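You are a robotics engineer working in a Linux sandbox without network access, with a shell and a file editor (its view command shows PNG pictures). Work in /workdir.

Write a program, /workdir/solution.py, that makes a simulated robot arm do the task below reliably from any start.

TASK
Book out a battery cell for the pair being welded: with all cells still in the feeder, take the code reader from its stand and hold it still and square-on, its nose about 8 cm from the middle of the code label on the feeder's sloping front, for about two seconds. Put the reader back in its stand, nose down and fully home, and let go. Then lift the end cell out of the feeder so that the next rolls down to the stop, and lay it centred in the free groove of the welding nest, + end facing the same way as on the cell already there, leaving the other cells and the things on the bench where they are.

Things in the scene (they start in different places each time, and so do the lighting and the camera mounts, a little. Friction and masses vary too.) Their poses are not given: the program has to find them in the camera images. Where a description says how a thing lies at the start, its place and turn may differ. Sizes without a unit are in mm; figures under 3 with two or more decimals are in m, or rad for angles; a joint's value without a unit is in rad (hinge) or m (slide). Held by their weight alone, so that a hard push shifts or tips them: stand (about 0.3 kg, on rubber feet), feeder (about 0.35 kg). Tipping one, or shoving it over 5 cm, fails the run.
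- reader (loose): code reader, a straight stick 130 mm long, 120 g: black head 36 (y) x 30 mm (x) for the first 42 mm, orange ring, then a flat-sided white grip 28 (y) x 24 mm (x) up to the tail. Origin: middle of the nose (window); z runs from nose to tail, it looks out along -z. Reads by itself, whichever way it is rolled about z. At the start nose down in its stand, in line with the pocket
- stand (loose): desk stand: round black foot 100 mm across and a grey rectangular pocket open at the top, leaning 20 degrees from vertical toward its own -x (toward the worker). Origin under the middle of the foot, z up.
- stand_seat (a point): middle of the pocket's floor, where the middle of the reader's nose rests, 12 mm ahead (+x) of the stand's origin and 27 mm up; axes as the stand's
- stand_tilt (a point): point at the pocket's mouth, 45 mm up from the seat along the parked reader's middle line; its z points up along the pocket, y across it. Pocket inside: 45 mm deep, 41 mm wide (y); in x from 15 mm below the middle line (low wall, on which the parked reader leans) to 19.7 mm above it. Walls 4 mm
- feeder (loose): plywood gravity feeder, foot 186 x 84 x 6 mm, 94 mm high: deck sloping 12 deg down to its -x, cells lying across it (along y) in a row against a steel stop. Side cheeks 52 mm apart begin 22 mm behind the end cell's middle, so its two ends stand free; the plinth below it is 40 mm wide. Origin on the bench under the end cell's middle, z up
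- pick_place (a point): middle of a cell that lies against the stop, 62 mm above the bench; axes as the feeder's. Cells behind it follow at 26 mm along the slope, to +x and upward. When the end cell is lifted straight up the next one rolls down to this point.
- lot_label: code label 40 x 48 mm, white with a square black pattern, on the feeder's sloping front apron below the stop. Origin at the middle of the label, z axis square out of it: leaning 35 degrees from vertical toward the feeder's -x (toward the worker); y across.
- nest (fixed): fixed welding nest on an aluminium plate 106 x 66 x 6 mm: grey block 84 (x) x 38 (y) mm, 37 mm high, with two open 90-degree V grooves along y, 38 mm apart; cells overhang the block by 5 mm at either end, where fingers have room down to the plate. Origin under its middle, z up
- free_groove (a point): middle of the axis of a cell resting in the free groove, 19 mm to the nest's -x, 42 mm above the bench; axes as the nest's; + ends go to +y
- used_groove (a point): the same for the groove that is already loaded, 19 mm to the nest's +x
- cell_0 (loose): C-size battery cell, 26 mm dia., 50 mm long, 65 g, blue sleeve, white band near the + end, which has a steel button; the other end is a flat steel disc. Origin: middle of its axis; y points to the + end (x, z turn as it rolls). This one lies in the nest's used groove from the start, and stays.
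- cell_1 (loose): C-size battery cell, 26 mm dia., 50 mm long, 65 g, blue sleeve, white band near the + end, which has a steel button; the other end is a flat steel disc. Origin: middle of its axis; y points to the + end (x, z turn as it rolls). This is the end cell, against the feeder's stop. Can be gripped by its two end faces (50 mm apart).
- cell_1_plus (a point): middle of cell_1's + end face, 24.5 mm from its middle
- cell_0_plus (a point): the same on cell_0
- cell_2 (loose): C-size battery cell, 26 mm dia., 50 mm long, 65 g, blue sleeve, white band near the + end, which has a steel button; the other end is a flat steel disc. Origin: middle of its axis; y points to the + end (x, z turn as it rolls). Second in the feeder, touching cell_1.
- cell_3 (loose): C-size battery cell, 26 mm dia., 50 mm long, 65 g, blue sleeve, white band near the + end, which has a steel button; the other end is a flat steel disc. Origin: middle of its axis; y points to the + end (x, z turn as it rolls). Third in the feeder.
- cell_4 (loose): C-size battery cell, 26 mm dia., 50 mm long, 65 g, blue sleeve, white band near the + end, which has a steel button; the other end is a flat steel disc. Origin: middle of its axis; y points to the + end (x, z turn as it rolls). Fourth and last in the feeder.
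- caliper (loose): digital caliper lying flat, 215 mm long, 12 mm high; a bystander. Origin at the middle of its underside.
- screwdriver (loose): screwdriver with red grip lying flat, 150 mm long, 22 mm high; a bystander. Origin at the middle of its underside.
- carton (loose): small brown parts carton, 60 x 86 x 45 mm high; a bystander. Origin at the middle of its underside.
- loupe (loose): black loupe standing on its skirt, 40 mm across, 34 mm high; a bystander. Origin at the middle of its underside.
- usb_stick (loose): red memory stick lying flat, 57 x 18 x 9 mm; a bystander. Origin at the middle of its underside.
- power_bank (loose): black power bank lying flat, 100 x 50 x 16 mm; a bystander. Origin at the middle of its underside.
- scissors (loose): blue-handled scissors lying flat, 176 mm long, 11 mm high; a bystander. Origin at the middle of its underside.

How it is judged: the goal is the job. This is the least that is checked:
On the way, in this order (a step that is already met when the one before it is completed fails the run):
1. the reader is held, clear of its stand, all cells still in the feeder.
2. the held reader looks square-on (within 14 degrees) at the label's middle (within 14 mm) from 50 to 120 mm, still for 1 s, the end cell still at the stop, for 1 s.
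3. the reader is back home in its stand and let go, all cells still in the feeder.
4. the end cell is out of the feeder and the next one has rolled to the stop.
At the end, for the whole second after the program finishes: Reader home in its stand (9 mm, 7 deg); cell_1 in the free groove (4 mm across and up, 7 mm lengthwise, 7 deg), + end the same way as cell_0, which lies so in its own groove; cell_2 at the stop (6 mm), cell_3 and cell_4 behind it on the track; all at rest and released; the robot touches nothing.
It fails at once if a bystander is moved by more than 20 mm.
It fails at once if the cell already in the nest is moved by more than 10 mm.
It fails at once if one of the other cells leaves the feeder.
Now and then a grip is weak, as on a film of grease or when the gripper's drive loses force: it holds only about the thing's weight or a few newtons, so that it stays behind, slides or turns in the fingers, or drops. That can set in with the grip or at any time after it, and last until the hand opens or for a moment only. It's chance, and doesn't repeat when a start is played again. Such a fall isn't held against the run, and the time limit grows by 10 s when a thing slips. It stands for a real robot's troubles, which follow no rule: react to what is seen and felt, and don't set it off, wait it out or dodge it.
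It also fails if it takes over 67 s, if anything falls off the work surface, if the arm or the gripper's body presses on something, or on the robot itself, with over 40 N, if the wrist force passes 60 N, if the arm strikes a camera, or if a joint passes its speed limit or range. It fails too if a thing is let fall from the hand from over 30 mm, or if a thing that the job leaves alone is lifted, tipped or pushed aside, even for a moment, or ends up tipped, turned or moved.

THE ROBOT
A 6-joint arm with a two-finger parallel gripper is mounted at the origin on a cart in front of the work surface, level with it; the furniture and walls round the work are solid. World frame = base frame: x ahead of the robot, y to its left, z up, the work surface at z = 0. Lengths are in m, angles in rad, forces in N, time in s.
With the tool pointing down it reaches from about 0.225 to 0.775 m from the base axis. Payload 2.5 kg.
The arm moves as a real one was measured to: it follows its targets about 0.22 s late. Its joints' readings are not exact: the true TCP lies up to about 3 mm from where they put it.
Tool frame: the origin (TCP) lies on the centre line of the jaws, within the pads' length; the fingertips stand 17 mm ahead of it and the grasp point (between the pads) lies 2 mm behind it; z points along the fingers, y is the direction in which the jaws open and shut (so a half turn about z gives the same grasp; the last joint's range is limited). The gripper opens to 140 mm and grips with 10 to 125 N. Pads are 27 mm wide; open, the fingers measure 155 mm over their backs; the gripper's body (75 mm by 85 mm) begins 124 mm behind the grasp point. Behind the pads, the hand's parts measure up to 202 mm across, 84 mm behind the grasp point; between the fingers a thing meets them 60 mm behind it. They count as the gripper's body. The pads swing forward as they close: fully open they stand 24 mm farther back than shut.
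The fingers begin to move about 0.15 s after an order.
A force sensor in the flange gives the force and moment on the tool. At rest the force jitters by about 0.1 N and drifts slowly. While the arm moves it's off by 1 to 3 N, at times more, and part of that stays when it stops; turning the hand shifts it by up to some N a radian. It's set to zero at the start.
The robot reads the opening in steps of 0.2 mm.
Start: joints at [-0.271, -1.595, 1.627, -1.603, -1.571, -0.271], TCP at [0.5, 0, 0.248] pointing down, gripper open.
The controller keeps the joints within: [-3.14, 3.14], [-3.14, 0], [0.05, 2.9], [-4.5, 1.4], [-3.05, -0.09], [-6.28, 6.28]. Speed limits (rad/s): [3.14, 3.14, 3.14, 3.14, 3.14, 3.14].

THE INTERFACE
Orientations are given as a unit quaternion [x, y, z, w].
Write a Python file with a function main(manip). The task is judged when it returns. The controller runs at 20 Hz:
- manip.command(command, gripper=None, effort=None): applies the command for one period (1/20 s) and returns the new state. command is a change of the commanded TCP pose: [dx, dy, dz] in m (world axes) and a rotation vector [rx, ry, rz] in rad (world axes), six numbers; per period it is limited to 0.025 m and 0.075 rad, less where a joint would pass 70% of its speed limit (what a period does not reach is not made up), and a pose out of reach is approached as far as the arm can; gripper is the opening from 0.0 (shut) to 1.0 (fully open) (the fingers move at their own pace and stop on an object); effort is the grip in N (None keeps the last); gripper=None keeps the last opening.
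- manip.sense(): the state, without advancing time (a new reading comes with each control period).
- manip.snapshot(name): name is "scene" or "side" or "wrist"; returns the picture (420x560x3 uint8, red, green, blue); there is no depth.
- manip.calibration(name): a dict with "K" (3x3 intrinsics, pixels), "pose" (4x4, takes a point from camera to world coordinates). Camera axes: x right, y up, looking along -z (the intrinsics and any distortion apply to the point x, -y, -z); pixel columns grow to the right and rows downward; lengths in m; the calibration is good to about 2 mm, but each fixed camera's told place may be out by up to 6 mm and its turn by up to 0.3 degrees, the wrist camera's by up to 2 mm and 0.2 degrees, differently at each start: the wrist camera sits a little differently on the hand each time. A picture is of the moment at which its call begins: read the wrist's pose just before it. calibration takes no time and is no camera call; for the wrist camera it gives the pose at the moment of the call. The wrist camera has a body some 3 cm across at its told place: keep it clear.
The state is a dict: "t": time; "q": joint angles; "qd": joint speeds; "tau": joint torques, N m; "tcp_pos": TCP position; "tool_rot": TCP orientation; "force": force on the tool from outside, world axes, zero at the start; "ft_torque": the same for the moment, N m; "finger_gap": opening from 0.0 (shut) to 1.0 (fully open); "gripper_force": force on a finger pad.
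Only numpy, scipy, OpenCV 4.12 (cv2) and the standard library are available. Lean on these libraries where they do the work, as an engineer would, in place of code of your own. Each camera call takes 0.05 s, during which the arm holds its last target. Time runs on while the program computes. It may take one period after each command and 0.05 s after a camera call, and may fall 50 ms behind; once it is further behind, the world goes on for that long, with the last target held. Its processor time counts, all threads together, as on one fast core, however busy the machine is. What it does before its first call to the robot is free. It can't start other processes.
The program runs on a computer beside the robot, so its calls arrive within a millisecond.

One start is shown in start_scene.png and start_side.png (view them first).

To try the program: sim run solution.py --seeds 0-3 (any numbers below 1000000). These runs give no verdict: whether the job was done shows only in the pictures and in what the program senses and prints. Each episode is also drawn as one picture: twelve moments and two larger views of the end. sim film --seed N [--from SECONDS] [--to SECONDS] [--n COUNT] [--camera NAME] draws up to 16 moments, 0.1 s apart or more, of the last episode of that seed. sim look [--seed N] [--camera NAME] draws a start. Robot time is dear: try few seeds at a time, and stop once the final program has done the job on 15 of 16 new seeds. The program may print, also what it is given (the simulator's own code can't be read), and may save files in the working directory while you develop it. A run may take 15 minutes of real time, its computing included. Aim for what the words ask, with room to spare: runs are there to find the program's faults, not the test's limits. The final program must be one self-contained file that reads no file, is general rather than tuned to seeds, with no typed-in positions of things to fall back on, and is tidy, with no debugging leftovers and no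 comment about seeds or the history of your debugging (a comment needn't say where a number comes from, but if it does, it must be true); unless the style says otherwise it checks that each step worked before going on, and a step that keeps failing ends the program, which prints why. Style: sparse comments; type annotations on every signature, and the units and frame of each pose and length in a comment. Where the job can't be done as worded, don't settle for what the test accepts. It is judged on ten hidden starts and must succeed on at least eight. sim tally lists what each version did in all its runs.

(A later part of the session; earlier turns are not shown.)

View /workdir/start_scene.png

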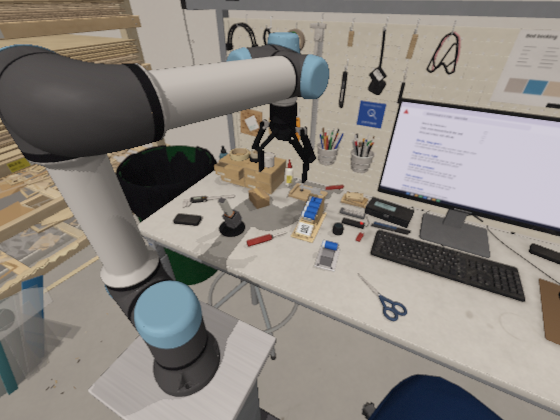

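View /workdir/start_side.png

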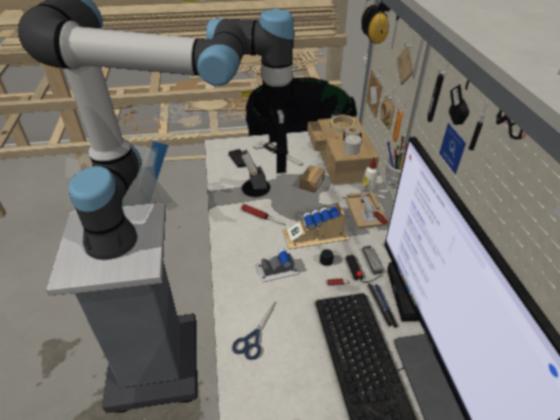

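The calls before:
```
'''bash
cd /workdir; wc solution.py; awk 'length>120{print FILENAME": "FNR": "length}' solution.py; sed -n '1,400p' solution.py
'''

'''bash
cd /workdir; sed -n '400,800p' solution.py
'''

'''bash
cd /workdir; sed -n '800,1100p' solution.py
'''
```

```text
 1098  7086 56003 solution.py
solution.py: 329: 121
solution.py: 330: 125
solution.py: 333: 126
solution.py: 485: 121
solution.py: 504: 121
solution.py: 689: 123
solution.py: 902: 121
"""Book out a battery cell: read the feeder's label, park the reader, lay the end cell in the nest.

Things are found by colour in the wrist camera and located by fitting edge models to the picture.
Poses are 4x4 matrices in m and rad; the frame is named where each is defined.
"""
from functools import cached_property, partial
from typing import Any, Callable, Optional, Sequence

import cv2
import numpy as np
from scipy.spatial import ConvexHull
from scipy.spatial.transform import Rotation

Array = np.ndarray
Fit = tuple[Array, float]  # world pose (m) and how well the edges match there (0 to 1)
MM = 1e-3


# ---------------------------------------------------------------- geometry

def pose(x: float = 0.0, y: float = 0.0, z: float = 0.0,
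         yaw: float = 0.0, pitch: float = 0.0, roll: float = 0.0) -> Array:
    """4x4 pose; m and rad, in the parent frame."""
    out = np.eye(4)
    out[:3, :3] = Rotation.from_euler("ZYX", [yaw, pitch, roll]).as_matrix()
    out[:3, 3] = x, y, z
    return out


def twist(step: Array) -> Array:
    """4x4 pose from a shift (m) and a rotation vector (rad), both in the parent frame."""
    out = np.eye(4)
    out[:3, :3] = cv2.Rodrigues(np.asarray(step[3:], float))[0]
    out[:3, 3] = step[:3]
    return out


def inv(frame: Array) -> Array:
    return np.linalg.inv(frame)


def apply(frame: Array, points: Any) -> Array:
    """Points (m) of `frame`, given in its parent frame."""
    return np.asarray(points) @ frame[:3, :3].T + frame[:3, 3]


def turn(a: Array, b: Array) -> Array:
    """Rotation vector (rad, parent frame) that takes pose a's axes to pose b's."""
    return Rotation.from_matrix(b[:3, :3] @ a[:3, :3].T).as_rotvec()


def norm(vector: Any) -> float:
    return float(np.linalg.norm(vector))


def apart(a: Array, b: Array, distance: float, degrees: float) -> bool:
    """Whether two poses of one frame differ by more than `distance` (m) or `degrees`."""
    return norm(a[:3, 3] - b[:3, 3]) > distance or norm(turn(a, b)) > np.radians(degrees)


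def heading(frame: Array) -> float:
    """Direction (rad, about world z) of a world pose's x axis, read off its y axis."""
    return float(np.arctan2(-frame[0, 1], frame[1, 1]))


# ---------------------------------------------------------------- edge models

def box(x: Sequence[float], y: Sequence[float], z: Sequence[float], bevel: float = 0.0) -> Array:
    """Corners (m) of a box given by its ranges in mm; `bevel` (mm) rounds the edges along z."""
    if bevel:
        outline = [(x[i] + bevel * (1 - 2 * i) * (1 - np.cos(a)), y[j] + bevel * (1 - 2 * j) * (1 - np.sin(a)))
                   for i in (0, 1) for j in (0, 1) for a in np.radians((0, 30, 60, 90))]
    else:
        outline = [(a, b) for a in x for b in y]
    return np.array([(a, b, c) for a, b in outline for c in z]) * MM


def pebble(x: float, y: float, z: Sequence[float], radius: float) -> Array:
    """Corners (m) of a box rounded all over; half-widths, z range and `radius` in mm."""
    return np.vstack([box((inset - x, x - inset), (inset - y, y - inset), (z[0] + end, z[1] - end), radius - inset)
                      for angle in np.radians((0, 30, 60, 80))
                      for inset, end in [radius * (1 - np.array([np.cos(angle), np.sin(angle)]))]])


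def drum(radius: float, z: Sequence[float], x: float = 0.0, y: float = 0.0, sides: int = 28) -> Array:
    """Corners (m) of a cylinder along z; arguments in mm."""
    angles = np.arange(sides) * 2 * np.pi / sides
    return np.array([(x + radius * np.cos(a), y + radius * np.sin(a), h) for a in angles for h in z]) * MM


class Model:
    """Convex solids (m, in the thing's own frame) with sample points along their edges."""

    def __init__(self, solids: Sequence[Array], screens: Sequence[Array] = ()) -> None:
        """`screens` hide edges but have none of their own."""
        self.corners = np.vstack(solids)
        rows = []
        for corners in solids:
            hull = ConvexHull(corners)
            for face, others in enumerate(hull.neighbors):
                for k, other in enumerate(others):
                    first, second = hull.equations[face, :3], hull.equations[other, :3]
                    if other < face or first @ second > 0.9999:
                        continue
                    a, b = corners[np.delete(hull.simplices[face], k)]
                    length = norm(b - a)
                    count = round(length / (3.5 * MM) + 0.15)
                    rows += [(a + (b - a) * (i + 0.5) / count, (b - a) / length, first, second)
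                             for i in range(count)]
        self.points, self.tangents, self.first, self.second = np.array(rows).transpose(1, 0, 2)
        self.sharp = (self.first * self.second).sum(1) < 0.75
        self.planes = [np.unique(ConvexHull(c).equations.round(7), axis=0) for c in [*solids, *screens]]

    def edges(self, eye: Array) -> tuple[Array, Array]:
        """Edge points and tangents seen from `eye` (m, model frame)."""
        sight = eye - self.points
        a, b = (sight * self.first).sum(1) > 0, (sight * self.second).sum(1) > 0
        keep = (a != b) | (a & b & self.sharp)
        keep[keep] = ~self.hides(self.points[keep], eye)
        return self.points[keep], self.tangents[keep]

    def hides(self, points: Array, eye: Array) -> Array:
        """Which points are hidden from `eye` (both m, model frame)."""
        hidden = np.zeros(len(points), bool)
        for planes in self.planes:
            height = points @ planes[:, :3].T + planes[:, 3] + 0.15 * MM
            rate = (eye - points) @ planes[:, :3].T + 1e-12
            cross = -height / rate
            hidden |= np.where(rate < 0, cross, 0).max(1) < np.where(rate > 0, cross, 1).min(1)
        return hidden


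class View:
    """One wrist picture. `camera` and `tool` are poses in the world (m); `gap` is the opening (m)."""

    def __init__(self, image: Array, intrinsics: Array, camera: Array, tool: Array, gap: float) -> None:
        self.image, self.intrinsics, self.tool, self.gap = image, intrinsics, tool, gap
        self.camera = camera @ np.diag([1.0, -1.0, -1.0, 1.0])
        self.eye = camera[:3, 3]
        self.hsv = cv2.cvtColor(image, cv2.COLOR_RGB2HSV)
        self.blind = np.zeros(image.shape[:2], np.uint8)
        self.screens: list[tuple[Model, Array]] = []  # things that may hide others, with their world poses (m)
        mix = np.array([[0.33, 0.34, 0.33], [0.8, -0.8, 0.0], [0.4, 0.4, -0.8]], np.float32)
        self.tones = cv2.GaussianBlur(image.astype(np.float32), (0, 0), 0.6) @ mix.T

    @cached_property
    def edge_maps(self) -> Array:
        """Edge strength (0 to 1) for eight directions, widened to forgive a small miss."""
        dx, dy = (cv2.Sobel(self.tones, cv2.CV_32F, a, 1 - a) / 4 for a in (1, 0))
        xx, xy, yy = (np.einsum("ijk,ijk->ij", a, b) for a, b in ((dx, dx), (dx, dy), (dy, dy)))
        total = xx + yy + 1e-3
        strength = np.sqrt(total) / (np.sqrt(total) + 8 + 0.15 * cv2.blur(self.tones[..., 0], (7, 7)))
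        maps = []
        for angle in np.arange(8) * np.pi / 8:
            c, s = float(np.cos(angle)), float(np.sin(angle))
            share = (c * c * xx + 2 * c * s * xy + s * s * yy) / total
            maps.append(cv2.GaussianBlur(strength * share * share * share, (0, 0), 1.0))
        return np.array(maps)

    @cached_property
    def blue(self) -> Array:
        return cv2.inRange(self.hsv, (100, 130, 20), (125, 255, 255))

    @cached_property
    def orange(self) -> Array:
        return cv2.inRange(self.hsv, (7, 175, 45), (14, 255, 255))

    @cached_property
    def pale_orange(self) -> Array:
        return cv2.inRange(self.hsv, (7, 120, 45), (13, 255, 255))

    @cached_property
    def littered(self) -> Array:
        """Where the picture is too coloured or too dark to be bare bench."""
        return (self.hsv[..., 1] > 110) | (self.hsv[..., 2] < 0.25 * np.percentile(self.hsv[..., 2], 70))

    def project(self, points: Array) -> Array:
        """Pixels of world points (m)."""
        image = ((points - self.eye) @ self.camera[:3, :3]) @ self.intrinsics.T
        return image[..., :2] / np.maximum(image[..., 2:], 1e-3)

    def lift(self, pixels: Array, height: float) -> Array:
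        """World points (m) at which pixels meet the level plane at `height` (m)."""
        rays = np.c_[pixels, np.ones(len(pixels))] @ inv(self.intrinsics).T @ self.camera[:3, :3].T
        return self.eye + rays * (height - self.eye[2]) / rays[:, 2:]

    def cover(self, model: Model, frame: Array) -> Array:
        """Mask of the picture that a thing at a world pose (m) covers, with a small margin."""
        hull = cv2.convexHull(self.project(apply(frame, model.corners)).clip(-2000, 2000).astype(np.int32))
        return cv2.polylines(cv2.fillConvexPoly(np.zeros_like(self.blind), hull, 255), [hull], True, 255, 5)

    def ignore(self, model: Model, frame: Array) -> None:
        """From now on leave out what a thing at a world pose (m) covers."""
        self.blind |= self.cover(model, frame)

    def shows(self, points: Array) -> Array:
        """Which world points (m) lie in the picture and are not behind the hand."""
        pixels = self.project(points)
        clear = ((pixels > 5) & (pixels < np.array(self.image.shape[1::-1]) - 6)).all(1)
        clear[clear] = self.blind[pixels[clear, 1].astype(int), pixels[clear, 0].astype(int)] == 0
        local, eye = apply(inv(self.tool), points), apply(inv(self.tool), self.eye)
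        tip = 0.020 - 0.024 * (self.gap / 0.14) ** 2  # m, tool z
        for side in np.linspace(-0.015, 0.015, 5):  # m, tool x across the fingers
            share = (side - eye[0]) / (local[:, 0] - eye[0] - 1e-9)
            hit = eye + share[:, None] * (local - eye)
            inner = np.interp(hit[:, 2], (-0.126, -0.06), (0.012, self.gap / 2))  # m, tool y of the fingers' insides
            finger = (hit[:, 2] < tip) & ((hit[:, 1] > inner + 0.003) | (hit[:, 1] < -inner))
            clear &= ~((share > 0) & (share < 1) & (finger | (hit[:, 2] < -0.126)))
        for model, frame in self.screens:
            clear &= ~model.hides(apply(inv(frame), points), apply(inv(frame), self.eye))
        return clear

    def outline(self, model: Model, frame: Array) -> tuple[Array, Array, Array]:
        """Visible edge points (m, model frame), their pixels and image normals, for a world pose."""
        points, tangents = model.edges(apply(inv(frame), self.eye))
        keep = self.shows(apply(frame, points))
        points, tangents = points[keep], tangents[keep]
        pixels = self.project(apply(frame, points))
        along = self.project(apply(frame, points + MM * tangents)) - pixels
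        along /= np.linalg.norm(along, axis=1, keepdims=True) + 1e-9
        return points, pixels, along[:, ::-1] * [-1, 1]

    def contrast(self, pixels: Array, normals: Array, offsets: Array) -> Array:
        """Edge strength (0 to 1) at half-pixel `offsets` along each normal."""
        steps = np.r_[offsets[0] - 1, offsets[0] - 0.5, offsets, offsets[-1] + 0.5, offsets[-1] + 1]
        grid = pixels[:, None] + steps[None, :, None] * normals[:, None]
        along = normals[:, None, ::-1] * [1, -1]
        profile = sum(cv2.remap(self.tones, (grid + k * along).astype(np.float32), None, cv2.INTER_LINEAR)
                      for k in (-1.2, 0, 1.2)) / 3
        slope = np.linalg.norm(profile[:, 4:] - profile[:, :-4], axis=2)
        return slope / (slope + 5 + 0.1 * profile[:, :, 0].mean(1, keepdims=True))


def find_edges(view: View, pixels: Array, normals: Array, reach: float) -> tuple[Array, Array]:
    """Offset (pixels along the normal) and strength of the likeliest edge near each pixel."""
    offsets = np.arange(-reach - 0.5, reach + 0.6, 0.5)
    strength = view.contrast(pixels, normals, offsets)
    left, mid, right = strength[:, :-2], strength[:, 1:-1], strength[:, 2:]
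    merit = np.where((mid >= left) & (mid > right), mid, 0) ** 2 * np.exp(-(offsets[1:-1] / reach) ** 2)
    at = np.arange(len(pixels)), merit.argmax(1)
    bend = np.minimum(left[at] + right[at] - 2 * mid[at], -1e-6)
    fine = np.clip(0.25 * (left[at] - right[at]) / bend, -0.25, 0.25)
    return offsets[1:-1][at[1]] + fine, np.where(merit[at] > 0, mid[at], 0)


# Freedom of a fit: shifts (m) and turns (rad) in the model's frame.
ON_BENCH = np.array([0.02, 0.02, 0, 0, 0, 0.3])
READER_FREE = np.array([0.02, 0.02, 0.02, 0.1, 0.1, 0.05])
CELL_FREE = np.array([0.02, 0.02, 0.02, 0.1, 0, 0.2])
CELL_LEVEL = np.array([0.02, 0.02, 0.001, 0.01, 0, 0.2])


def refine(views: Sequence[View], model: Model, start: Array, freedom: Array = ON_BENCH,
           reaches: Sequence[float] = (5, 4, 3, 2, 2)) -> Fit:
    """Pull a world pose (m) onto the pictures' edges, seeking them within `reaches` pixels in turn."""
    axes = np.diag(freedom)[freedom > 0]
    amounts, match = np.zeros(len(axes)), 0.0
    for reach in reaches:
        frame = start @ twist(amounts @ axes)
        nudged = [start @ twist(amounts @ axes + 0.01 * axis) for axis in axes]
        rows = []
        for view in views:
            points, pixels, normals = view.outline(model, frame)
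            if len(points) >= 12:
                slopes = [((view.project(apply(f, points)) - pixels) * normals).sum(1) / 0.01 for f in nudged]
                rows.append(np.column_stack([*find_edges(view, pixels, normals, reach), *slopes]))
        if not rows:
            return start, 0.0
        table = np.vstack(rows)
        offsets, strength, slopes = table[:, 0], table[:, 1], table[:, 2:]
        step = np.zeros(len(axes))
        for scale in (reach, 0.5 * reach, 0.3 * reach, 0.3 * reach):
            weights = 0.3 * strength ** 2 / (1 + ((offsets - slopes @ step) / scale) ** 2)
            weighted = slopes.T * weights
            step = np.linalg.solve(weighted @ slopes + np.eye(len(axes)), weighted @ offsets - amounts)
        amounts += step
        match = float(np.mean(strength * np.exp(-0.5 * (offsets - slopes @ step) ** 2)))
    return start @ twist(amounts @ axes), match


def rank(view: View, model: Model, guesses: Sequence[Array], span: int, across: int = 99) -> list[Array]:
    """Slide each world pose (m) level to its best place within `span` pixels (`across` sideways); best first."""
    across = min(span, across)
    shifts = np.mgrid[-across:across + 1:2, -span:span + 1:2].reshape(2, -1).T
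    height, width = view.image.shape[:2]
    ranked = []
    for guess in guesses:
        points, pixels, normals = view.outline(model, guess)
        if len(points) < 20:
            continue
        bins = np.round(np.arctan2(normals[:, 1], normals[:, 0]) * 8 / np.pi).astype(int) % 8
        at = np.round(pixels).astype(int)[:, None] + shifts
        hits = view.edge_maps[bins[:, None], at[..., 1].clip(0, height - 1), at[..., 0].clip(0, width - 1)]
        scores = hits.sum(0) / (len(points) + 40)
        middle = apply(guess, points.mean(0))
        moved = view.lift(view.project(middle) + shifts[None, scores.argmax()], middle[2])[0]
        ranked.append((scores.max(), pose(*(moved - middle)) @ guess))
    return [guess for _, guess in sorted(ranked, key=lambda entry: -entry[0])]


def best_fit(views: Sequence[View], model: Model, starts: Sequence[Array], freedom: Array = ON_BENCH) -> Fit:
    return max((refine(views, model, start, freedom) for start in starts),
               key=lambda fit: fit[1], default=(np.eye(4), 0.0))


# ---------------------------------------------------------------- the things

FLOOR = pose(0.012, 0, 0.027, pitch=np.radians(-20))  # middle of the pocket's floor; m, stand frame
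SEAT = FLOOR @ pose(-0.001)  # reader at home, flush with the low wall; m, stand frame
LABEL = pose(-0.042, 0, 0.0305, pitch=np.radians(-35))  # m, feeder frame
SLOTS = [pose(0, 0, 0.062, pitch=np.radians(-12)) @ pose(0.026 * i, pitch=np.radians(12))
         for i in range(4)]  # the row of cells; m, feeder frame
FREE_GROOVE, USED_GROOVE = pose(-0.019, 0, 0.042), pose(0.019, 0, 0.042)  # m, nest frame
DOWN = pose(roll=np.pi)  # tool pointing along -z of a frame, camera on its +x side
ABOUT = pose(yaw=np.pi)  # half a turn about a frame's own z


def placed(frame: Array, solids: Sequence[Array]) -> list[Array]:
    return [apply(frame, corners) for corners in solids]


# Solids: mm, each in its thing's own frame.
CELL_SOLIDS = placed(pose(roll=-np.pi / 2), [drum(13, (-24.5, 24), sides=20), drum(13.1, (16, 22.3), sides=20)])
HEAD_SOLIDS = [pebble(15, 18, (0, 41), 5.5)]
GRIP_SOLIDS = [pebble(12, 14, (39, 131.5), 6), box((-13, 13), (-15, 15), (48.5, 52.5), 2.5),
               box((-10.5, 10.5), (-12.5, 12.5), (130.7, 131)),
               box((12.7, 13), (-6.5, 6.5), (55, 77.5)), box((-13, -12.7), (-6.5, 6.5), (55, 77.5))]
STAND_SOLIDS = [drum(50, (0, 4), sides=48),
                *placed(FLOOR, [box((-19, 23.7), (-24.5, 24.5), (-3, 45)), box((-15, 19.7), (-20.5, 20.5), (45, 45.1))])]
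FEEDER_SOLIDS = [box((-70.5, 115.5), (-42, 42), (5.5, 6)), drum(3.5, (6.5, 7), -50, 33, 8), drum(3.5, (6.5, 7), -50, -33, 8),
                 *placed(LABEL, [box((-13.5, 13.5), (-13.5, 13.5), (0, 0.1)), box((-20, 20), (-24, 24), (-0.1, 0)),
                                 box((-26, 27), (-28, 28), (-0.6, -0.5))])]
FEEDER_SCREENS = [box((-20, 115), (-20, 20), (6, 45)), box((22, 115), (26, 32), (6, 72)), box((22, 115), (-32, -26), (6, 72))]
NEST_SOLIDS = [box((-53, 53), (-33, 33), (0, 6)), *placed(USED_GROOVE, CELL_SOLIDS),
               *[drum(3.5, (6.5, 7), x, y, 8) for x in (-46.5, 46.5) for y in (-22, 22)]]
NEST_SOLIDS += [MM * np.array([(x, y, z) for x, z in profile for y in (-19, 19)]) for profile in (
    [(-42, 6), (-19, 6), (-19, 23.6), (-32.4, 37), (-42, 37)],
    [(-19, 6), (19, 6), (19, 23.6), (5.6, 37), (-5.6, 37), (-19, 23.6)],
    [(42, 6), (19, 6), (19, 23.6), (32.4, 37), (42, 37)])]

CELL = Model(CELL_SOLIDS)
READER = Model(HEAD_SOLIDS + GRIP_SOLIDS)
STAND = Model(STAND_SOLIDS)
PARKED = Model(STAND_SOLIDS + placed(SEAT, GRIP_SOLIDS))
FEEDER = Model(FEEDER_SOLIDS + [s for slot in SLOTS for s in placed(slot, CELL_SOLIDS)], FEEDER_SCREENS)
NEST = Model(NEST_SOLIDS)


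def blobs(view: View, mask: Array, height: float) -> list[tuple[Array, float, float]]:
    """Middle (m, world), area (mm^2) and long direction (rad) of each patch, taken to lie at `height` (m)."""
    solid = cv2.morphologyEx(mask & ~view.blind, cv2.MORPH_CLOSE, np.ones((3, 3), np.uint8))
    count, labels = cv2.connectedComponents(solid)
    rows, columns = np.nonzero(labels)
    points, owner = view.lift(np.c_[columns, rows], height), labels[rows, columns]
    found = []
    for label in range(1, count):
        patch = points[owner == label]
        if len(patch) >= 8:
            axis = np.linalg.eigh(np.cov(patch[:, :2].T))[1][:, 1]
            area = len(patch) * ((view.eye[2] - height) / view.intrinsics[0, 0] / MM) ** 2
            found.append((patch.mean(0), area, float(np.arctan2(axis[1], axis[0]))))
    return sorted(found, key=lambda blob: -blob[1])


def share_of(view: View, mask: Array, points: Array) -> float:
    """Share of the visible world points (m) that fall on the mask."""
    at = np.round(view.project(points[view.shows(points)])).astype(int)
    return float(np.mean(mask[at[:, 1], at[:, 0]] > 0)) if len(at) else 0.0


def sleeve(view: View, cell: Array, along: Sequence[float], spread: float = 0.5) -> float:
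    """How blue (0 to 1) a cell at a world pose (m) looks `along` its axis (m), `spread` (rad) to either side."""
    axis = cell[:3, 1]
    facing = view.eye - cell[:3, 3]
    facing -= axis * (facing @ axis)
    facing /= norm(facing)
    points = [cell[:3, 3] + a * axis + 0.013 * (np.cos(b) * facing + np.sin(b) * np.cross(axis, facing))
              for a in along for b in np.linspace(-spread, spread, 5)]
    return share_of(view, view.blue, np.array(points))


def cell_at(view: View, cell: Array) -> bool:
    """Whether a cell shows at a world pose (m)."""
    return sleeve(view, cell, (-0.013, -0.007, 0, 0.007, 0.013)) > 0.75


def plus_ahead(view: View, cell: Array) -> Array:
    """The cell's world pose (m), turned if need be so that y points to the white band."""
    band = np.array([0.0175, 0.019, 0.0205])  # m, cell y
    return cell if sleeve(view, cell, band) <= sleeve(view, cell, -band) else cell @ ABOUT


def whole_cell_at(view: View, cell: Array) -> bool:
    """Whether a world pose (m) shows a cell's full blue width and its white band."""
    return (sleeve(view, cell, (-0.018, -0.01, 0, 0.01), 0.85) > 0.85
            and sleeve(view, cell, (0.018, 0.019, 0.02)) < 0.4)


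def ring_at(view: View, reader: Array) -> bool:
    """Whether the orange ring of a reader at a world pose (m) shows."""
```

```text
    """Whether the orange ring of a reader at a world pose (m) shows."""
    around = [(x, y, z) for x in np.linspace(-13, 13, 7) for y in np.linspace(-15, 15, 7) for z in (48, 51)]
    return share_of(view, view.orange, apply(reader, MM * np.array(around))) > 0.06


def find_feeder(view: View) -> Fit:
    guesses = [pose(*middle[:2], 0, angle + half + skew) @ pose(-0.038, 0.003)
               for middle, area, angle in blobs(view, view.blue, 0.078)[:2] if area > 1800
               for half in (0, np.pi) for skew in (-0.12, -0.04, 0.04, 0.12)]
    return best_fit([view], FEEDER, rank(view, FEEDER, guesses, 20)[:2])


def find_nest(view: View) -> Fit:
    guesses = [pose(*middle[:2], 0, angle + half + skew) @ pose(-0.019, 0.004)
               for middle, area, angle in blobs(view, view.blue, 0.048)[:4] if 500 < area < 1800
               for half in (-np.pi / 2, np.pi / 2) for skew in np.arange(-3, 4) * 0.08]
    starts = [start for start in rank(view, NEST, guesses, 8) if cell_at(view, start @ USED_GROOVE)]
    return best_fit([view], NEST, starts[:3])


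def find_stand(view: View) -> Fit:
    """The stand with the reader in it: an orange ring on dark ground."""
    value = view.hsv[..., 2]
    dark = cv2.blur((value < 0.6 * np.percentile(value, 70)).astype(np.float32), (31, 31))
    rings = [middle for middle, area, _ in blobs(view, view.orange, 0.074)
             if area < 700 and dark[tuple(np.round(view.project(middle)).astype(int)[::-1])] > 0.25]
    guesses = [pose(*middle[:2], 0, yaw) for middle in rings[:2] for yaw in np.radians(np.arange(0, 360, 12))]
    return best_fit([view], PARKED, rank(view, PARKED, guesses, 16)[:2])


def spot_reader(view: View) -> Fit:
    """A reader lying or leaning anywhere; its distance from the camera is rough."""
    rings = [blob for blob in blobs(view, view.pale_orange, 0.025) if 40 < blob[1] < 700]
    guesses = [pose(*middle, yaw, np.pi / 2 - rise) @ pose(z=-0.05, yaw=roll)
               for middle, _, _ in rings[:2]
               for yaw in np.radians(np.arange(0, 360, 10)) for rise in (0, 0.7) for roll in (0, np.pi / 2)]
    return best_fit([view], READER, rank(view, READER, guesses, 10)[:5], READER_FREE)


def spot_cell(view: View, known: Sequence[Array], perches: Sequence[Array]) -> Fit:
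    """A cell other than those at the `known` world poses (m), lying free or near one of the `perches`."""
    others = view.blue.copy()
    for cell in known:
        others &= ~view.cover(CELL, cell)
    guesses = [pose(*middle, angle + half + skew) @ pose(y=0.004)
               for height in (0.013, 0.06) for middle, area, angle in blobs(view, others, height)[:4]
               if 350 < area < 1800 for half in (-np.pi / 2, np.pi / 2) for skew in np.arange(-3, 4) * 0.1]
    perched = [perch @ pose(y=y, yaw=half + skew) for perch in perches for y in (-0.016, 0, 0.016)
               for half in (0, np.pi) for skew in np.arange(-3, 4) * 0.12]
    taken = view.project(np.vstack([apply(cell, np.outer(np.linspace(-0.02, 0.02, 9), [0, 1, 0])) for cell in known]))
    least = 0.007 * view.intrinsics[0, 0] / view.eye[2]  # pixels

    def new(cell: Array) -> bool:
        return np.linalg.norm(taken - view.project(cell[:3, 3]), axis=1).min() > least

    starts = [start for group in (guesses, perched)
              for start in [cell for cell in rank(view, CELL, group, 12) if new(cell)][:4]]
    fits = [refine([view], CELL, start, CELL_FREE) for start in starts]
    return max((fit for fit in fits if new(fit[0]) and whole_cell_at(view, fit[0])),
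               key=lambda fit: fit[1], default=(np.eye(4), 0.0))


def triangulate(first: View, second: View, model: Model, rough: Array, freedom: Array) -> Fit:
    """Fix a `rough` world pose (m) from the first picture along its line of sight with the second."""
    pixel = first.project(rough[None, :3, 3])
    starts = [pose(*(first.lift(pixel, height)[0] - rough[:3, 3])) @ rough for height in np.arange(0.01, 0.12, 0.01)]
    starts.sort(key=lambda start: -refine([second], model, start, ON_BENCH / 4, (5, 3))[1])
    return best_fit([first, second], model, starts[:3], freedom)


def refit_held(view: View, model: Model, held: Array) -> Fit:
    """Find a thing that may have slid or turned between the pads since it was at `held` (m, tool frame)."""
    across = int(np.abs(held[1, :3]).argmax())
    freedom = np.array([0.01, 0.01, 0.01, 0.003, 0.003, 0.003])
    freedom[across] = 0.001
    if model is READER:
        freedom[3 + across] = 0.1
        slides, pitches, span = np.arange(-0.012, 0.06, 0.008), np.radians(np.arange(-42, 43, 6)), 48
    else:
        slides, pitches, span = np.arange(-0.012, 0.028 - held[2, 3], 0.004), [0.0], 20
    near, match = refine([view], model, view.tool @ held, freedom, (8, 6, 4, 3, 2, 2) if model is READER else (4, 3, 2))
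    if match > 0.55:
        return near, match
    guesses = [view.tool @ pose(z=slide, pitch=pitch) @ held for slide in slides for pitch in pitches]
    starts = [inv(view.tool) @ guess for guess in rank(view, model, guesses, span, 4)]
    fits = [refine([view], model, view.tool @ pose(y=held[1, 3] - start[1, 3]) @ start, freedom) for start in starts[:5]]

    def merit(fit: Fit) -> float:
        count = len(view.outline(model, fit[0])[0])
        return fit[1] * count / (count + 60)

    return max([(near, match + 0.03), *fits], key=merit)


def bare_spot(views: Sequence[View], near: Array, avoid: Sequence[Array]) -> Array:
    """An empty place (m, world) on the bench close to `near` and away from the points to `avoid` (m, world)."""
    steps = np.arange(-40, 41) * 0.005
    grid = np.stack(np.meshgrid(near[0] + steps, near[1] + steps, [0.0], indexing="ij"), -1).reshape(-1, 3)
    busy = np.ones(len(grid), np.float32)
    for view in views:
        marks = cv2.dilate((view.littered | (view.edge_maps.max(0) > 0.25)).astype(np.uint8), np.ones((7, 7), np.uint8))
        seen = view.shows(grid)
        at = np.round(view.project(grid[seen])).astype(int)
        busy[seen] = np.minimum(busy[seen], marks[at[:, 1], at[:, 0]])
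    cost = 3 * cv2.blur(busy.reshape(len(steps), -1), (13, 13)).ravel() + np.linalg.norm(grid - near * [1, 1, 0], axis=1)
    cost += np.linalg.norm(grid, axis=1) < 0.38
    for point in avoid:
        cost += np.linalg.norm(grid[:, :2] - point[:2], axis=1) < 0.09
    return grid[cost.argmin()]


# ---------------------------------------------------------------- the arm

PERIOD = 0.05  # s
STROKE = 0.14  # m, full opening
EFFORT = 30.0  # N
FINGERTIP, HALF_PAD, WRIST = 0.017, 0.0135, -0.327  # m, tool frame: z of the tips, x of the pads' edges, z of the wrist


class Failure(Exception):
    """The job cannot go on."""


class Setback(Exception):
    """A step went wrong and can be tried again with an empty hand."""


class Loose(Exception):
    """The reader has moved too far, or too often, in the fingers to be carried on."""


class Arm:
    """Smooth, force-watched moves; poses are of the TCP, in m, world frame."""

    def __init__(self, manip: Any) -> None:
        self.manip = manip
        self.state = manip.sense()
        self.target = self.tool
        self.attitude = turn(DOWN, self.target)  # rad, world; kept continuous so that the wrist never winds up
        self.held_width = 0.0  # m

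    @property
    def tool(self) -> Array:
        frame = pose(*self.state["tcp_pos"])
        frame[:3, :3] = Rotation.from_quat(self.state["tool_rot"]).as_matrix()
        return frame

    @property
    def gap(self) -> float:
        """Opening (m)."""
        return self.state["finger_gap"] * STROKE

    def send(self, target: Array, gap: Optional[float] = None) -> None:
        change = np.r_[target[:3, 3] - self.target[:3, 3], turn(self.target, target)]
        self.state = self.manip.command(change, gripper=None if gap is None else gap / STROKE, effort=EFFORT)
        self.target = target

    def step(self, target: Array, gap: Optional[float] = None) -> None:
        before = norm(self.state["force"])
        self.send(target, gap)
        if norm(self.state["force"]) > max(25.0, before):
            self.recoil(0.004 * self.state["force"] / norm(self.state["force"]))
            raise Failure("the hand ran into something")
        if self.gap < self.held_width - 0.0065:
            self.held_width = 0.0
            raise Setback("the thing slipped out of the hand")

    def recoil(self, shift: Array) -> None:
        """Stop at once, `shift` (m, world) from where the TCP is."""
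        goal = self.tool[:3, 3] + shift
        for _ in range(5):
            rest = goal - self.target[:3, 3]
            self.send(pose(*(rest * min(1.0, 0.02 / (norm(rest) + 1e-9)))) @ self.target)

    def wait(self, seconds: float) -> None:
        for _ in range(round(seconds / PERIOD)):
            self.step(self.target)

    def settle(self) -> None:
        """Wait for the arm, making up any motion that the controller has cut short."""
        goal = self.target
        for tick in range(1, 50):
            if not apart(self.tool, goal, 0.8 * MM, 0.2):
                return
            if tick % 16 == 0 and apart(self.tool, goal, 0.002, 0.4):
                if apart(self.tool, goal, 0.02, 4):
                    break
                self.target = self.tool
            elif tick % 16 == 0:
                return
            self.step(goal)
        raise Failure("the arm cannot reach its target")

    def move(self, goal: Array, speed: float = 0.3, gap: Optional[float] = None, settle: bool = True) -> None:
        """Straight move at a mean `speed` (m/s), setting the opening to `gap` (m) on the way."""
        start, first, last = self.target[:3, 3], self.attitude, turn(DOWN, goal)
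        if norm(last) > 2.4:
            last = min(last, last * (1 - 2 * np.pi / norm(last)), key=lambda option: norm(option - first))
        shift = goal[:3, 3] - start
        count = int(max(norm(shift) / speed, norm(last - first) / 0.85, 0.25) / PERIOD) + 1
        for share in (1 - np.cos(np.pi * np.arange(1, count + 1) / count)) / 2:
            self.attitude = first + share * (last - first)
            self.step(twist(np.r_[start + share * shift, self.attitude]) @ DOWN, gap)
        if settle:
            self.settle()

    def rise_to(self, height: float, speed: float = 0.2) -> None:
        """Go straight up until the TCP is at least at `height` (m)."""
        if self.target[2, 3] < height - 0.002:
            self.move(pose(z=height - self.target[2, 3]) @ self.target, speed, settle=False)

    def press(self, goal: Array, speed: float, limit: float) -> bool:
        """Creep to the goal's position at `speed` (m/s); stop and return True if over `limit` (N) resists."""
        start, idle = self.target, self.state["force"]
        shift = goal[:3, 3] - start[:3, 3]
        way = shift / (norm(shift) + 1e-9)
        count = int(norm(shift) / speed / PERIOD) + 1
        for i in range(1, count + 7):
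            self.send(pose(*(shift * min(1.0, i / count))) @ start)
            push = idle - self.state["force"]
            if push @ way > limit or norm(push) > 4 * limit:
                self.recoil(-0.3 * MM * way)
                return True
        return False

    def set_gap(self, gap: float) -> None:
        """Drive the fingers toward an opening (m) until they stop."""
        self.held_width = 0.0
        self.send(self.target, gap)
        self.wait(0.25)
        for _ in range(30):
            before = self.gap
            self.wait(0.1)
            if abs(self.gap - before) < 0.3 * MM:
                return

    def grasp(self, width: float) -> None:
        """Close gently on a thing about `width` (m) across."""
        for spare in (0.008, 0.008, 0.006, 0.004, 0.0025, 0.001, -0.001):
            self.step(self.target, width + spare)
        self.set_gap(0.0)
        found, force = self.gap, self.state["gripper_force"]
        if abs(found - width) > 0.006 or force < EFFORT / 2:
            self.set_gap(width + 0.024)
            raise Setback(f"poor grip: {force:.0f} N on {found / MM:.0f} mm, where {width / MM:.0f} mm were expected")
        self.held_width = found
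        self.step(self.target, found - 0.008)  # short of shut, so that the fingers do not swipe at a thing that drops

    def release(self) -> None:
        self.set_gap(max(self.gap, self.held_width) + 0.024)

    def look(self) -> View:
        self.state = self.manip.sense()
        told = self.manip.calibration("wrist")
        return View(self.manip.snapshot("wrist"), np.asarray(told["K"]), np.asarray(told["pose"]), self.tool, self.gap)


def wrist_radius(tool: Array) -> float:
    """Distance (m) of the wrist from the base axis for a world pose of the TCP."""
    return norm(apply(tool, [0, 0, WRIST])[:2])


def folded(tool: Array) -> bool:
    """Whether a world pose (m) of the TCP brings the wrist too close to the shoulder."""
    wrist = apply(tool, [0, 0, WRIST])
    if norm(wrist[:2]) < 0.18:
        return True
    swing = np.arctan2(wrist[1], wrist[0]) - np.arcsin(0.133 / norm(wrist[:2]))
    sideways = np.array([-np.sin(swing), np.cos(swing), 0])  # normal of the arm's plane, 0.133 m from the wrist
    link = np.cross(sideways, tool[:3, 2])
    forearm_end = wrist + 0.1 * link / norm(link) - 0.133 * sideways
    return norm(forearm_end - [0, 0, 0.1625]) < 0.17


def off_the_bench(tool: Array) -> Array:
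    """The world pose (m) drawn back along the fingers until their tips clear the bench."""
    lowest = apply(tool, [(x, y, FINGERTIP) for x in (-HALF_PAD, HALF_PAD) for y in (-0.025, 0.025)])[:, 2].min()
    return tool @ pose(z=min(0.0, (0.004 - lowest) / tool[2, 2]))


def clutter(view: View, tool: Array, gap: float) -> float:
    """Share (0 to 1) of coloured or black ground under fingers at a world pose (m), open by `gap` (m)."""
    tips = [(x, side * (gap / 2 + y), 0.008) for x in np.linspace(-0.016, 0.016, 5)
            for y in (0.002, 0.007, 0.012) for side in (-1, 1)]
    return share_of(view, view.littered, apply(tool, tips))


# ---------------------------------------------------------------- the job

SURVEY = [pose(x, y, 0.45) @ DOWN for x, y in ((0.46, -0.02), (0.43, 0.14), (0.43, -0.18), (0.55, -0.02))]  # TCP; m, world
READING = LABEL @ pose(z=0.08)  # reader while it reads; m, feeder frame
CELL_GRIP = pose(-0.005, 0, 0.005) @ DOWN  # TCP, set off so that the pads miss the next cell; m, cell frame
CELL_WIDTH = 0.048  # m
GRIP_WIDTHS = (0.0277, 0.0232)  # m, between the pads across the reader's y and x
POCKET = 0.045  # m, depth
CENTRED = 0.0023  # m, seat x that leaves the head equal room on both sides
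TRAVEL = 0.105  # m, world z of a carried thing's origin
FREE_HEIGHT = 0.20  # m, world z at which the empty hand clears the parked reader
GOOD_MATCH = 0.36
ROUNDS = 6


def reader_grip(slant: float, along: float = 0.084) -> Array:
    """TCP (m, reader frame) `along` (m) from the nose, the fingers at `slant` (rad) to the reader's axis."""
    return pose(z=along, pitch=slant) @ DOWN


USUAL_GRIP = reader_grip(np.radians(20))  # upright hand on the parked reader


class Job:
    """The things' poses are in m, world frame; `held` is the carried thing's pose in m, tool frame."""

    def __init__(self, manip: Any) -> None:
        self.arm = Arm(manip)
        self.feeder = self.nest = self.stand = self.held = np.eye(4)
        self.ring = np.zeros(0, np.uint8)  # where the held reader's orange ring shows in the picture
        self.jaw_middle = 0.0  # m, tool y at which the camera sees the middle of the jaws
        self.slips = 0
        self.upright: Optional[Array] = None  # where the reader was stood on the bench
        self.first_views: list[View] = []
        self.label_read = False

    def run(self) -> None:
        self.survey()
        self.repeat("read the label and park the reader", self.reader_round)
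        self.repeat("lay the cell in the nest", self.cell_round)
        self.check_feeder()

    def repeat(self, name: str, step: Callable[[], bool]) -> None:
        """Run `step` until it sees its work done."""
        for _ in range(ROUNDS):
            try:
                if step():
                    return
            except Setback as setback:
                print(f"Setback at {self.arm.state['t']:.1f} s: {setback}")
                self.arm.recoil(np.zeros(3))
                self.arm.rise_to(FREE_HEIGHT)
        raise Failure(f"could not {name} in {ROUNDS} rounds")

    # ---- looking

    def look_at(self, frame: Array, height: float, side: float = 0.0) -> View:
        """Picture of a world pose (m), the TCP at `height` (m) and `side` (m) to its left."""
        yaw = (heading(frame) + np.pi / 2) % np.pi - np.pi / 2
        goal = pose(*frame[:2, 3], height, yaw) @ pose(-0.02, side - 0.01) @ DOWN
        if norm((goal - self.arm.target)[:2, 3]) > 0.04:
            self.arm.rise_to(FREE_HEIGHT)
            if height < FREE_HEIGHT:
                self.arm.move(pose(z=FREE_HEIGHT - height) @ goal, gap=0.09, settle=False)
        if apart(self.arm.tool, goal, 0.01, 3):
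            self.arm.move(goal, gap=0.09)
        return self.arm.look()

    def survey(self) -> None:
        finders = {"nest": find_nest, "feeder": find_feeder, "stand": find_stand}
        found = {name: (np.eye(4), 0.0) for name in finders}
        viewpoints = list(SURVEY)
        while viewpoints:
            self.arm.move(viewpoints.pop(0))
            view = self.arm.look()
            self.first_views.append(view)
            for name, finder in finders.items():
                if found[name][1] < GOOD_MATCH:
                    found[name] = max(found[name], finder(view), key=lambda fit: fit[1])
            seen = [frame[:2, 3] for frame, match in found.values() if match > GOOD_MATCH - 0.04]
            if len(seen) == len(finders):
                break
            viewpoints.sort(key=lambda viewpoint: -sum(norm(viewpoint[:2, 3] - place) for place in seen))
        self.nest = self.inspect("nest", find_nest, found["nest"], 0.20)
        self.feeder = self.inspect("feeder", find_feeder, found["feeder"], 0.21)
        self.stand = self.inspect("stand", find_stand, found["stand"], 0.21)

    def inspect(self, name: str, finder: Callable[[View], Fit], rough: Fit, height: float) -> Array:
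        """World pose (m) from a close look with the TCP at `height` (m); the hand steps aside if it is poor."""
        if rough[1] > 0.15:
            for side in (0.0, 0.06, -0.06):
                self.first_views.append(self.look_at(rough[0], height, side))
                frame, match = finder(self.first_views[-1])
                if match > GOOD_MATCH and norm(frame[:3, 3] - rough[0][:3, 3]) < 0.06:
                    return frame
        raise Failure(f"could not find the {name}")

    def updated(self, view: View, model: Model, frame: Array) -> Array:
        """A known world pose (m) refitted in a new picture, or kept if that shows too little."""
        fitted, match = best_fit([view], model, [frame, *rank(view, model, [frame], 16)])
        return fitted if match > GOOD_MATCH else frame

    def seek(self, name: str, spot: Callable[[View], Fit], model: Model, freedom: Array,
             first: View) -> tuple[Array, View]:
        """World pose (m) of a fallen thing at rest and a picture of it, trying the `first` picture before others."""
        for viewpoint in [None, *SURVEY]:
            if viewpoint is not None:
                self.arm.move(viewpoint, gap=STROKE)
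            rough, match = spot(first if viewpoint is None else self.arm.look())
            for _ in range(3):
                middle = apply(rough, model.corners.mean(0))
                if match < 0.33 or not 0.24 < norm(middle[:2]) < 0.7:
                    break
                self.arm.rise_to(FREE_HEIGHT)
```

```text
                self.arm.rise_to(FREE_HEIGHT)
                views = []
                for side in np.array([0.06, -0.06]) * np.sign(self.arm.target[1, 3] - middle[1] + 1e-9):
                    self.arm.move(pose(max(middle[0] - 0.03, 0.28), middle[1] + side - 0.02, 0.21) @ DOWN, gap=0.11)
                    views.append(self.arm.look())
                rough, match = spot(views[1])
                frame, both = triangulate(views[1], views[0], model, rough, freedom)
                if both > max(0.33, 0.8 * match) and norm((apply(frame, model.corners.mean(0)) - middle)[:2]) < 0.08:
                    return frame, views[1]
        raise Failure(f"could not find the fallen {name} within reach")

    # ---- carrying

    def take(self, model: Model, frame: Array, tool: Array, width: float, doubt: float = 0.002) -> None:
        """Grasp a thing `width` (m) across at the world pose `frame`, known to `doubt` (m), with the TCP at `tool`."""
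        tool = tool @ pose(y=-self.jaw_middle)
        self.arm.move(pose(z=0.075) @ tool, gap=width + 0.024, settle=False)
        self.arm.move(pose(z=0.035) @ tool, 0.12)
        if self.arm.press(tool, 0.035, 4.0) and apart(self.arm.tool, tool, 0.006, 5):
            raise Setback("the fingers met something on the way down")
        self.arm.settle()
        self.arm.grasp(width)
        if model is READER and abs(self.arm.gap - width) > 0.0025:
            frame = frame @ pose(yaw=np.pi / 2)
        view, reaches = self.hand_view(), np.maximum(2, np.round(doubt / MM * np.array([2, 1.5, 1, 0.6, 0.4, 0])))
        self.held = inv(view.tool) @ refine([view], model, frame, doubt * np.array([1, 1, 0.5, 3, 3, 3]), reaches)[0]
        self.slips = 0
        self.ring = view.orange & view.cover(model, self.thing())

    def hand_view(self) -> View:
        view = self.arm.look()
        view.screens.append((STAND, self.stand))
        return view

    def check_hold(self, model: Model) -> tuple[bool, View]:
        """Keep `held` true; return whether the thing has moved in the fingers, and the picture without it."""
        view = self.hand_view()
        moved = False
        kept = self.ring & cv2.dilate(view.orange, np.ones((3, 3), np.uint8))
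        if model is CELL or np.count_nonzero(kept) <= 0.85 * np.count_nonzero(self.ring):
            frame, match = refit_held(view, model, self.held)
            if match > GOOD_MATCH:
                old, new = (view.project(apply(place, model.corners)) for place in (self.thing(), frame))
                moved = bool(np.linalg.norm(new - old, axis=1).mean() > 3.0)
                if moved:
                    print(f"The thing moved in the fingers by {self.arm.state['t']:.1f} s.")
                    self.slips += 2 if apart(self.thing(), frame, 0.025, 10) else 1
                    self.held = inv(view.tool) @ frame
                self.ring = view.orange & view.cover(model, self.thing())
            elif self.arm.state["gripper_force"] < 0.5:
                self.arm.held_width = 0.0
                raise Setback("the thing is no longer in the hand")
        view.screens.clear()
        view.ignore(model, self.thing())
        return moved, view

    def thing(self) -> Array:
        """World pose (m) of the carried thing."""
        return self.arm.tool @ self.held

    def tool_for(self, frame: Array) -> Array:
        """World pose (m) of the TCP that puts the carried thing at a world pose."""
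        return frame @ inv(self.held)

    def lift_clear(self) -> None:
        """Raise the held reader above everything on the bench."""
        lowest = apply(self.arm.target @ self.held, READER.corners)[:, 2].min()
        self.arm.rise_to(self.arm.target[2, 3] + TRAVEL - 0.012 - lowest, 0.1)

    # ---- the reader

    def reader_round(self) -> bool:
        """Look for the reader and do what is still to do with it; True once nothing is."""
        standing = self.standing_reader()
        parked = self.parked_reader() if standing is None else None
        if parked is not None and self.label_read and not apart(self.stand @ SEAT, parked, 0.007, 5):
            return True
        firm = True
        if parked is not None:
            self.take(READER, parked, parked @ USUAL_GRIP, GRIP_WIDTHS[0])
            self.jaw_middle = apply(self.held, [0, 0, 0.08])[1]
            firm = self.draw_reader()
        else:
            if standing is not None:
                self.take(READER, standing, standing @ USUAL_GRIP, GRIP_WIDTHS[0], 0.003)
            else:
                self.take_fallen_reader()
            self.lift_clear()
        try:
            if firm and not self.label_read:
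                self.read_label()
            self.park_reader()
        except Loose:
            print("The reader is loose in the fingers: standing it on the bench for a fresh grip.")
            self.stand_reader_up()
        return False

    def parked_reader(self) -> Optional[Array]:
        """World pose (m) of the reader if it is in the pocket."""
        view = self.look_at(self.stand, 0.21)
        self.stand = self.updated(view, STAND, self.stand)
        view.screens.append((STAND, self.stand))
        leaning = [self.stand @ SEAT @ pose(z=POCKET, pitch=-pitch) @ pose(z=-POCKET) for pitch in (0, 0.04, 0.08, 0.11)]
        reader, match = best_fit([view], READER, leaning, np.array([2, 2, 2, 20, 20, 20]) * MM)
        return reader if match > GOOD_MATCH and ring_at(view, reader) else None

    def standing_reader(self) -> Optional[Array]:
        """World pose (m) of the reader if it still stands where it was stood up."""
        expected, self.upright = self.upright, None
        if expected is None:
            return None
        view = self.look_at(expected, 0.20, 0.04)
        reader, match = best_fit([view], READER, [expected, *rank(view, READER, [expected], 24)])
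        return reader if match > GOOD_MATCH and ring_at(view, reader) else None

    def nose(self) -> Array:
        """Position (m, seat frame) of the held reader's nose."""
        return (inv(self.stand @ SEAT) @ self.thing())[:3, 3]

    def check_reader(self) -> tuple[bool, View]:
        """As check_hold, but gives up on a grip that is loose, unless the pocket already holds the nose."""
        moved, view = self.check_hold(READER)
        if moved and self.slips > 1 and (norm(self.nose()[:2]) > 0.02 or self.nose()[2] > POCKET - 0.003):
            raise Loose
        return moved, view

    def draw_reader(self) -> bool:
        """Draw the reader out along the pocket; False if it slides in the fingers."""
        for height in (0.02, POCKET + 0.012):
            self.arm.move(self.tool_for(self.stand @ SEAT @ pose(CENTRED, 0, height)), 0.08)
            if self.check_hold(READER)[0]:
                return False
        self.arm.move(self.tool_for(self.stand @ SEAT @ pose(CENTRED, 0, 0.08)), 0.1, settle=False)
        return True

    def read_label(self) -> None:
        """Hold the reader still before the label, starting anew if it shifts in the fingers."""
        reading = min((READING @ pose(yaw=k * np.pi / 2) for k in range(4)),
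                      key=lambda frame: self.tool_for(self.feeder @ frame)[2, 2])
        self.arm.move(self.tool_for(self.feeder @ reading), 0.18)
        self.feeder = self.updated(self.check_reader()[1], FEEDER, self.feeder)
        while not self.label_read:
            if apart(self.thing(), self.feeder @ reading, 0.004, 3):
                self.arm.move(self.tool_for(self.feeder @ reading), 0.06)
            until, moved = self.arm.state["t"] + 2.0, False
            while not moved and self.arm.state["t"] < until:
                self.arm.wait(0.1)
                moved = self.check_reader()[0]
            self.label_read = not moved

    def park_reader(self) -> None:
        """Put the held reader home in the pocket and let go."""
        roll = max((np.eye(4), ABOUT), key=lambda half: wrist_radius(self.tool_for(self.stand @ SEAT @ half)))
        # The camera judges depth worst, so a miss is sought along its line of sight first (seat frame).
        sight = (roll @ inv(self.held))[:2, 2]
        sight = sight / norm(sight) if norm(sight) > 0.3 else np.array([-1.0, 0.0])
        aside = np.array([-sight[1], sight[0]])
        misses = [MM * (a * sight + b * aside) for a, b in ((0, 0), (-4, 0), (4, 0), (-8, 0), (8, 0), (0, 3), (0, -3))]

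        def at(x: float, z: float) -> Array:
            """World pose (m) of the TCP that puts the nose at a place (m) in the seat's frame."""
            return self.tool_for(self.stand @ SEAT @ pose(x + misses[0][0], misses[0][1], z) @ roll)

        while misses:
            if norm(self.nose()[:2]) > 0.02 or self.nose()[2] > 0.09:
                self.lift_clear()
                self.arm.move(at(CENTRED, 0.08), 0.17, settle=False)
                self.arm.move(at(CENTRED, 0.068), 0.1)
                self.stand = self.updated(self.check_reader()[1], STAND, self.stand)
            blocked = False
            if self.nose()[2] > POCKET - 0.003:
                self.arm.move(at(CENTRED, max(self.nose()[2], POCKET + 0.008)), 0.06, settle=False)
                self.arm.move(at(CENTRED, POCKET + 0.006), 0.06)
                if self.check_reader()[0]:
                    continue
                blocked = self.arm.press(at(CENTRED, POCKET - 0.009), 0.014, 4.0)
            blocked = blocked or self.arm.press(at(0.0003, 0.008 if self.slips else 0.005), 0.03, 5.0)
            blocked = blocked or self.arm.press(at(0, -0.005), 0.007, 2.5)
            self.check_reader()
            if self.nose()[2] < (0.012 if blocked else 0.006):
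                self.let_go()
                return
            self.arm.move(at(CENTRED, POCKET + 0.01), 0.06)
            misses.pop(0)
        raise Failure("the reader would not go into its stand")

    def let_go(self) -> None:
        self.arm.release()
        self.arm.move(pose(z=0.085) @ self.arm.target, 0.15, settle=False)

    def stand_reader_up(self) -> None:
        """Stand the held reader on its nose on bare bench and let go."""
        avoid = [self.stand[:3, 3], self.nest[:3, 3], *apply(self.feeder, [(-0.03, 0, 0), (0.03, 0, 0), (0.09, 0, 0)])]
        x, y, _ = bare_spot(self.first_views, self.thing()[:3, 3], avoid)
        yaw = heading(self.thing())
        self.lift_clear()
        self.arm.move(self.tool_for(pose(x, y, TRAVEL - 0.01, yaw)), 0.2, settle=False)
        self.arm.move(self.tool_for(pose(x, y, 0.045, yaw)), 0.12)
        for height in (0.02, 0.012):
            self.check_hold(READER)
            self.arm.move(self.tool_for(pose(x, y, height, yaw)), 0.06)
        self.arm.press(self.tool_for(pose(x, y, -0.012, yaw)), 0.012, 2.5)
        self.check_hold(READER)
        self.upright = pose(*self.thing()[:2, 3], 0, (yaw + np.pi / 2) % np.pi - np.pi / 2)
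        self.let_go()

    def take_fallen_reader(self) -> None:
        """Take a fallen reader by its grip, the fingers slanted so that it can be stood in the pocket."""
        reader, view = self.seek("reader", spot_reader, READER, READER_FREE, self.arm.look())
        quarter = max(range(4), key=lambda k: (reader @ pose(yaw=k * np.pi / 2))[2, 0])
        upper = reader @ pose(yaw=quarter * np.pi / 2)
        width = GRIP_WIDTHS[quarter % 2]
        lean = np.arctan2(upper[2, 0], upper[2, 2])
        for slant in np.radians(np.arange(50, 91, 5)):
            options = [off_the_bench(upper @ reader_grip(min(slant, lean), along))
                       for along in (0.085, 0.075, 0.095, 0.105, 0.115)]
            options.sort(key=lambda option: round(clutter(view, option, width + 0.024), 1))
            tool = options[0]
            if not folded(tool) and not folded(pose(z=0.18) @ tool):
                break
        else:
            raise Failure("the fallen reader lies too close to the robot")
        self.arm.move(pose(z=0.2 - tool[2, 3]) @ tool, gap=width + 0.024, settle=False)
        self.take(READER, reader, tool, width, 0.006)

    # ---- the cell

    def cell_round(self) -> bool:
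        """Find the cell and lay it in the free groove; True if it then lies there."""
        view = self.look_at(self.feeder, 0.15)
        self.feeder = self.updated(view, FEEDER, self.feeder)
        if all(cell_at(view, self.feeder @ slot) for slot in SLOTS):
            self.take_end_cell(view)
        else:
            self.take_fallen_cell(view)
        self.lay_cell()
        return self.cell_laid()

    def take_end_cell(self, view: View) -> None:
        slot = self.feeder @ SLOTS[0]
        cell = refine([view], CELL, plus_ahead(view, slot), np.array([0, 0.003, 0, 0, 0, 0]))[0]
        slot[:3, 3] = cell[:3, 3]
        self.take(CELL, cell, slot @ CELL_GRIP, CELL_WIDTH)
        self.arm.move(pose(z=0.009) @ self.arm.target, 0.03)
        if self.check_hold(CELL)[0]:
            self.arm.press(self.tool_for(cell), 0.01, 2.5)
            self.arm.release()
            raise Setback("the cell stayed behind in the feeder")
        self.arm.move(pose(z=0.04) @ self.arm.target, 0.06)
        self.check_hold(CELL)

    def take_fallen_cell(self, first: View) -> None:
        known = [self.feeder @ slot for slot in SLOTS[:3]] + [self.nest @ USED_GROOVE]
        perches = [self.feeder @ slot @ pose(0.008, 0, 0.025) for slot in SLOTS[:2]]
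        cell, view = self.seek("cell", partial(spot_cell, known=known, perches=perches), CELL, CELL_FREE, first)
        cell = pose(*cell[:3, 3], heading(cell), 0, np.arcsin(cell[2, 1]))
        options = [off_the_bench(cell @ pose(x, 0, 0.003) @ CELL_GRIP) for x in (0.005, 0, 0.01)]
        tool = min(options, key=lambda option: round(clutter(view, option, CELL_WIDTH + 0.024), 1))
        if folded(tool):
            raise Failure("the fallen cell lies too close to the robot")
        self.arm.move(pose(z=0.2 - tool[2, 3]) @ tool, gap=CELL_WIDTH + 0.024, settle=False)
        self.take(CELL, cell, tool, CELL_WIDTH, 0.003)
        self.arm.rise_to(FREE_HEIGHT, 0.15)

    def lay_cell(self) -> None:
        def above(height: float) -> Array:
            """World pose (m) of the TCP for the cell `height` (m) over its place."""
            return self.tool_for(self.nest @ FREE_GROOVE @ pose(z=height))

        self.arm.move(above(max(TRAVEL, self.thing()[2, 3]) - FREE_GROOVE[2, 3]), 0.17, settle=False)
        self.arm.move(above(0.025), 0.1)
        self.nest = self.updated(self.check_hold(CELL)[1], NEST, self.nest)
        self.arm.move(above(0.018), 0.04, settle=False)
        self.arm.press(above(0.005), 0.02, 2.5)
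        self.arm.press(above(-0.012), 0.007, 2.5)
        self.arm.release()

    def cell_laid(self) -> bool:
        self.arm.rise_to(0.13, 0.12)
        view = self.look_at(self.nest, 0.14)
        self.nest = self.updated(view, NEST, self.nest)
        groove = self.nest @ FREE_GROOVE
        cell, match = best_fit([view], CELL, rank(view, CELL, [groove], 20), CELL_LEVEL)
        same_way = plus_ahead(view, cell)[:3, 1] @ plus_ahead(view, self.nest @ USED_GROOVE)[:3, 1] > 0
        return cell_at(view, cell) and same_way and not apart(groove, cell, 0.004, 4)

    def check_feeder(self) -> None:
        view = self.look_at(self.feeder, 0.20)
        if [cell_at(view, self.feeder @ slot) for slot in SLOTS] != [True, True, True, False]:
            raise Failure("the three other cells do not lie in a row from the feeder's stop")


def main(manip: Any) -> None:
    try:
        Job(manip).run()
    except Failure as failure:
        print(f"Stopped: {failure}.")
    else:
        print("Done: label read, reader home, cell in the nest, next cell at the stop.")
```

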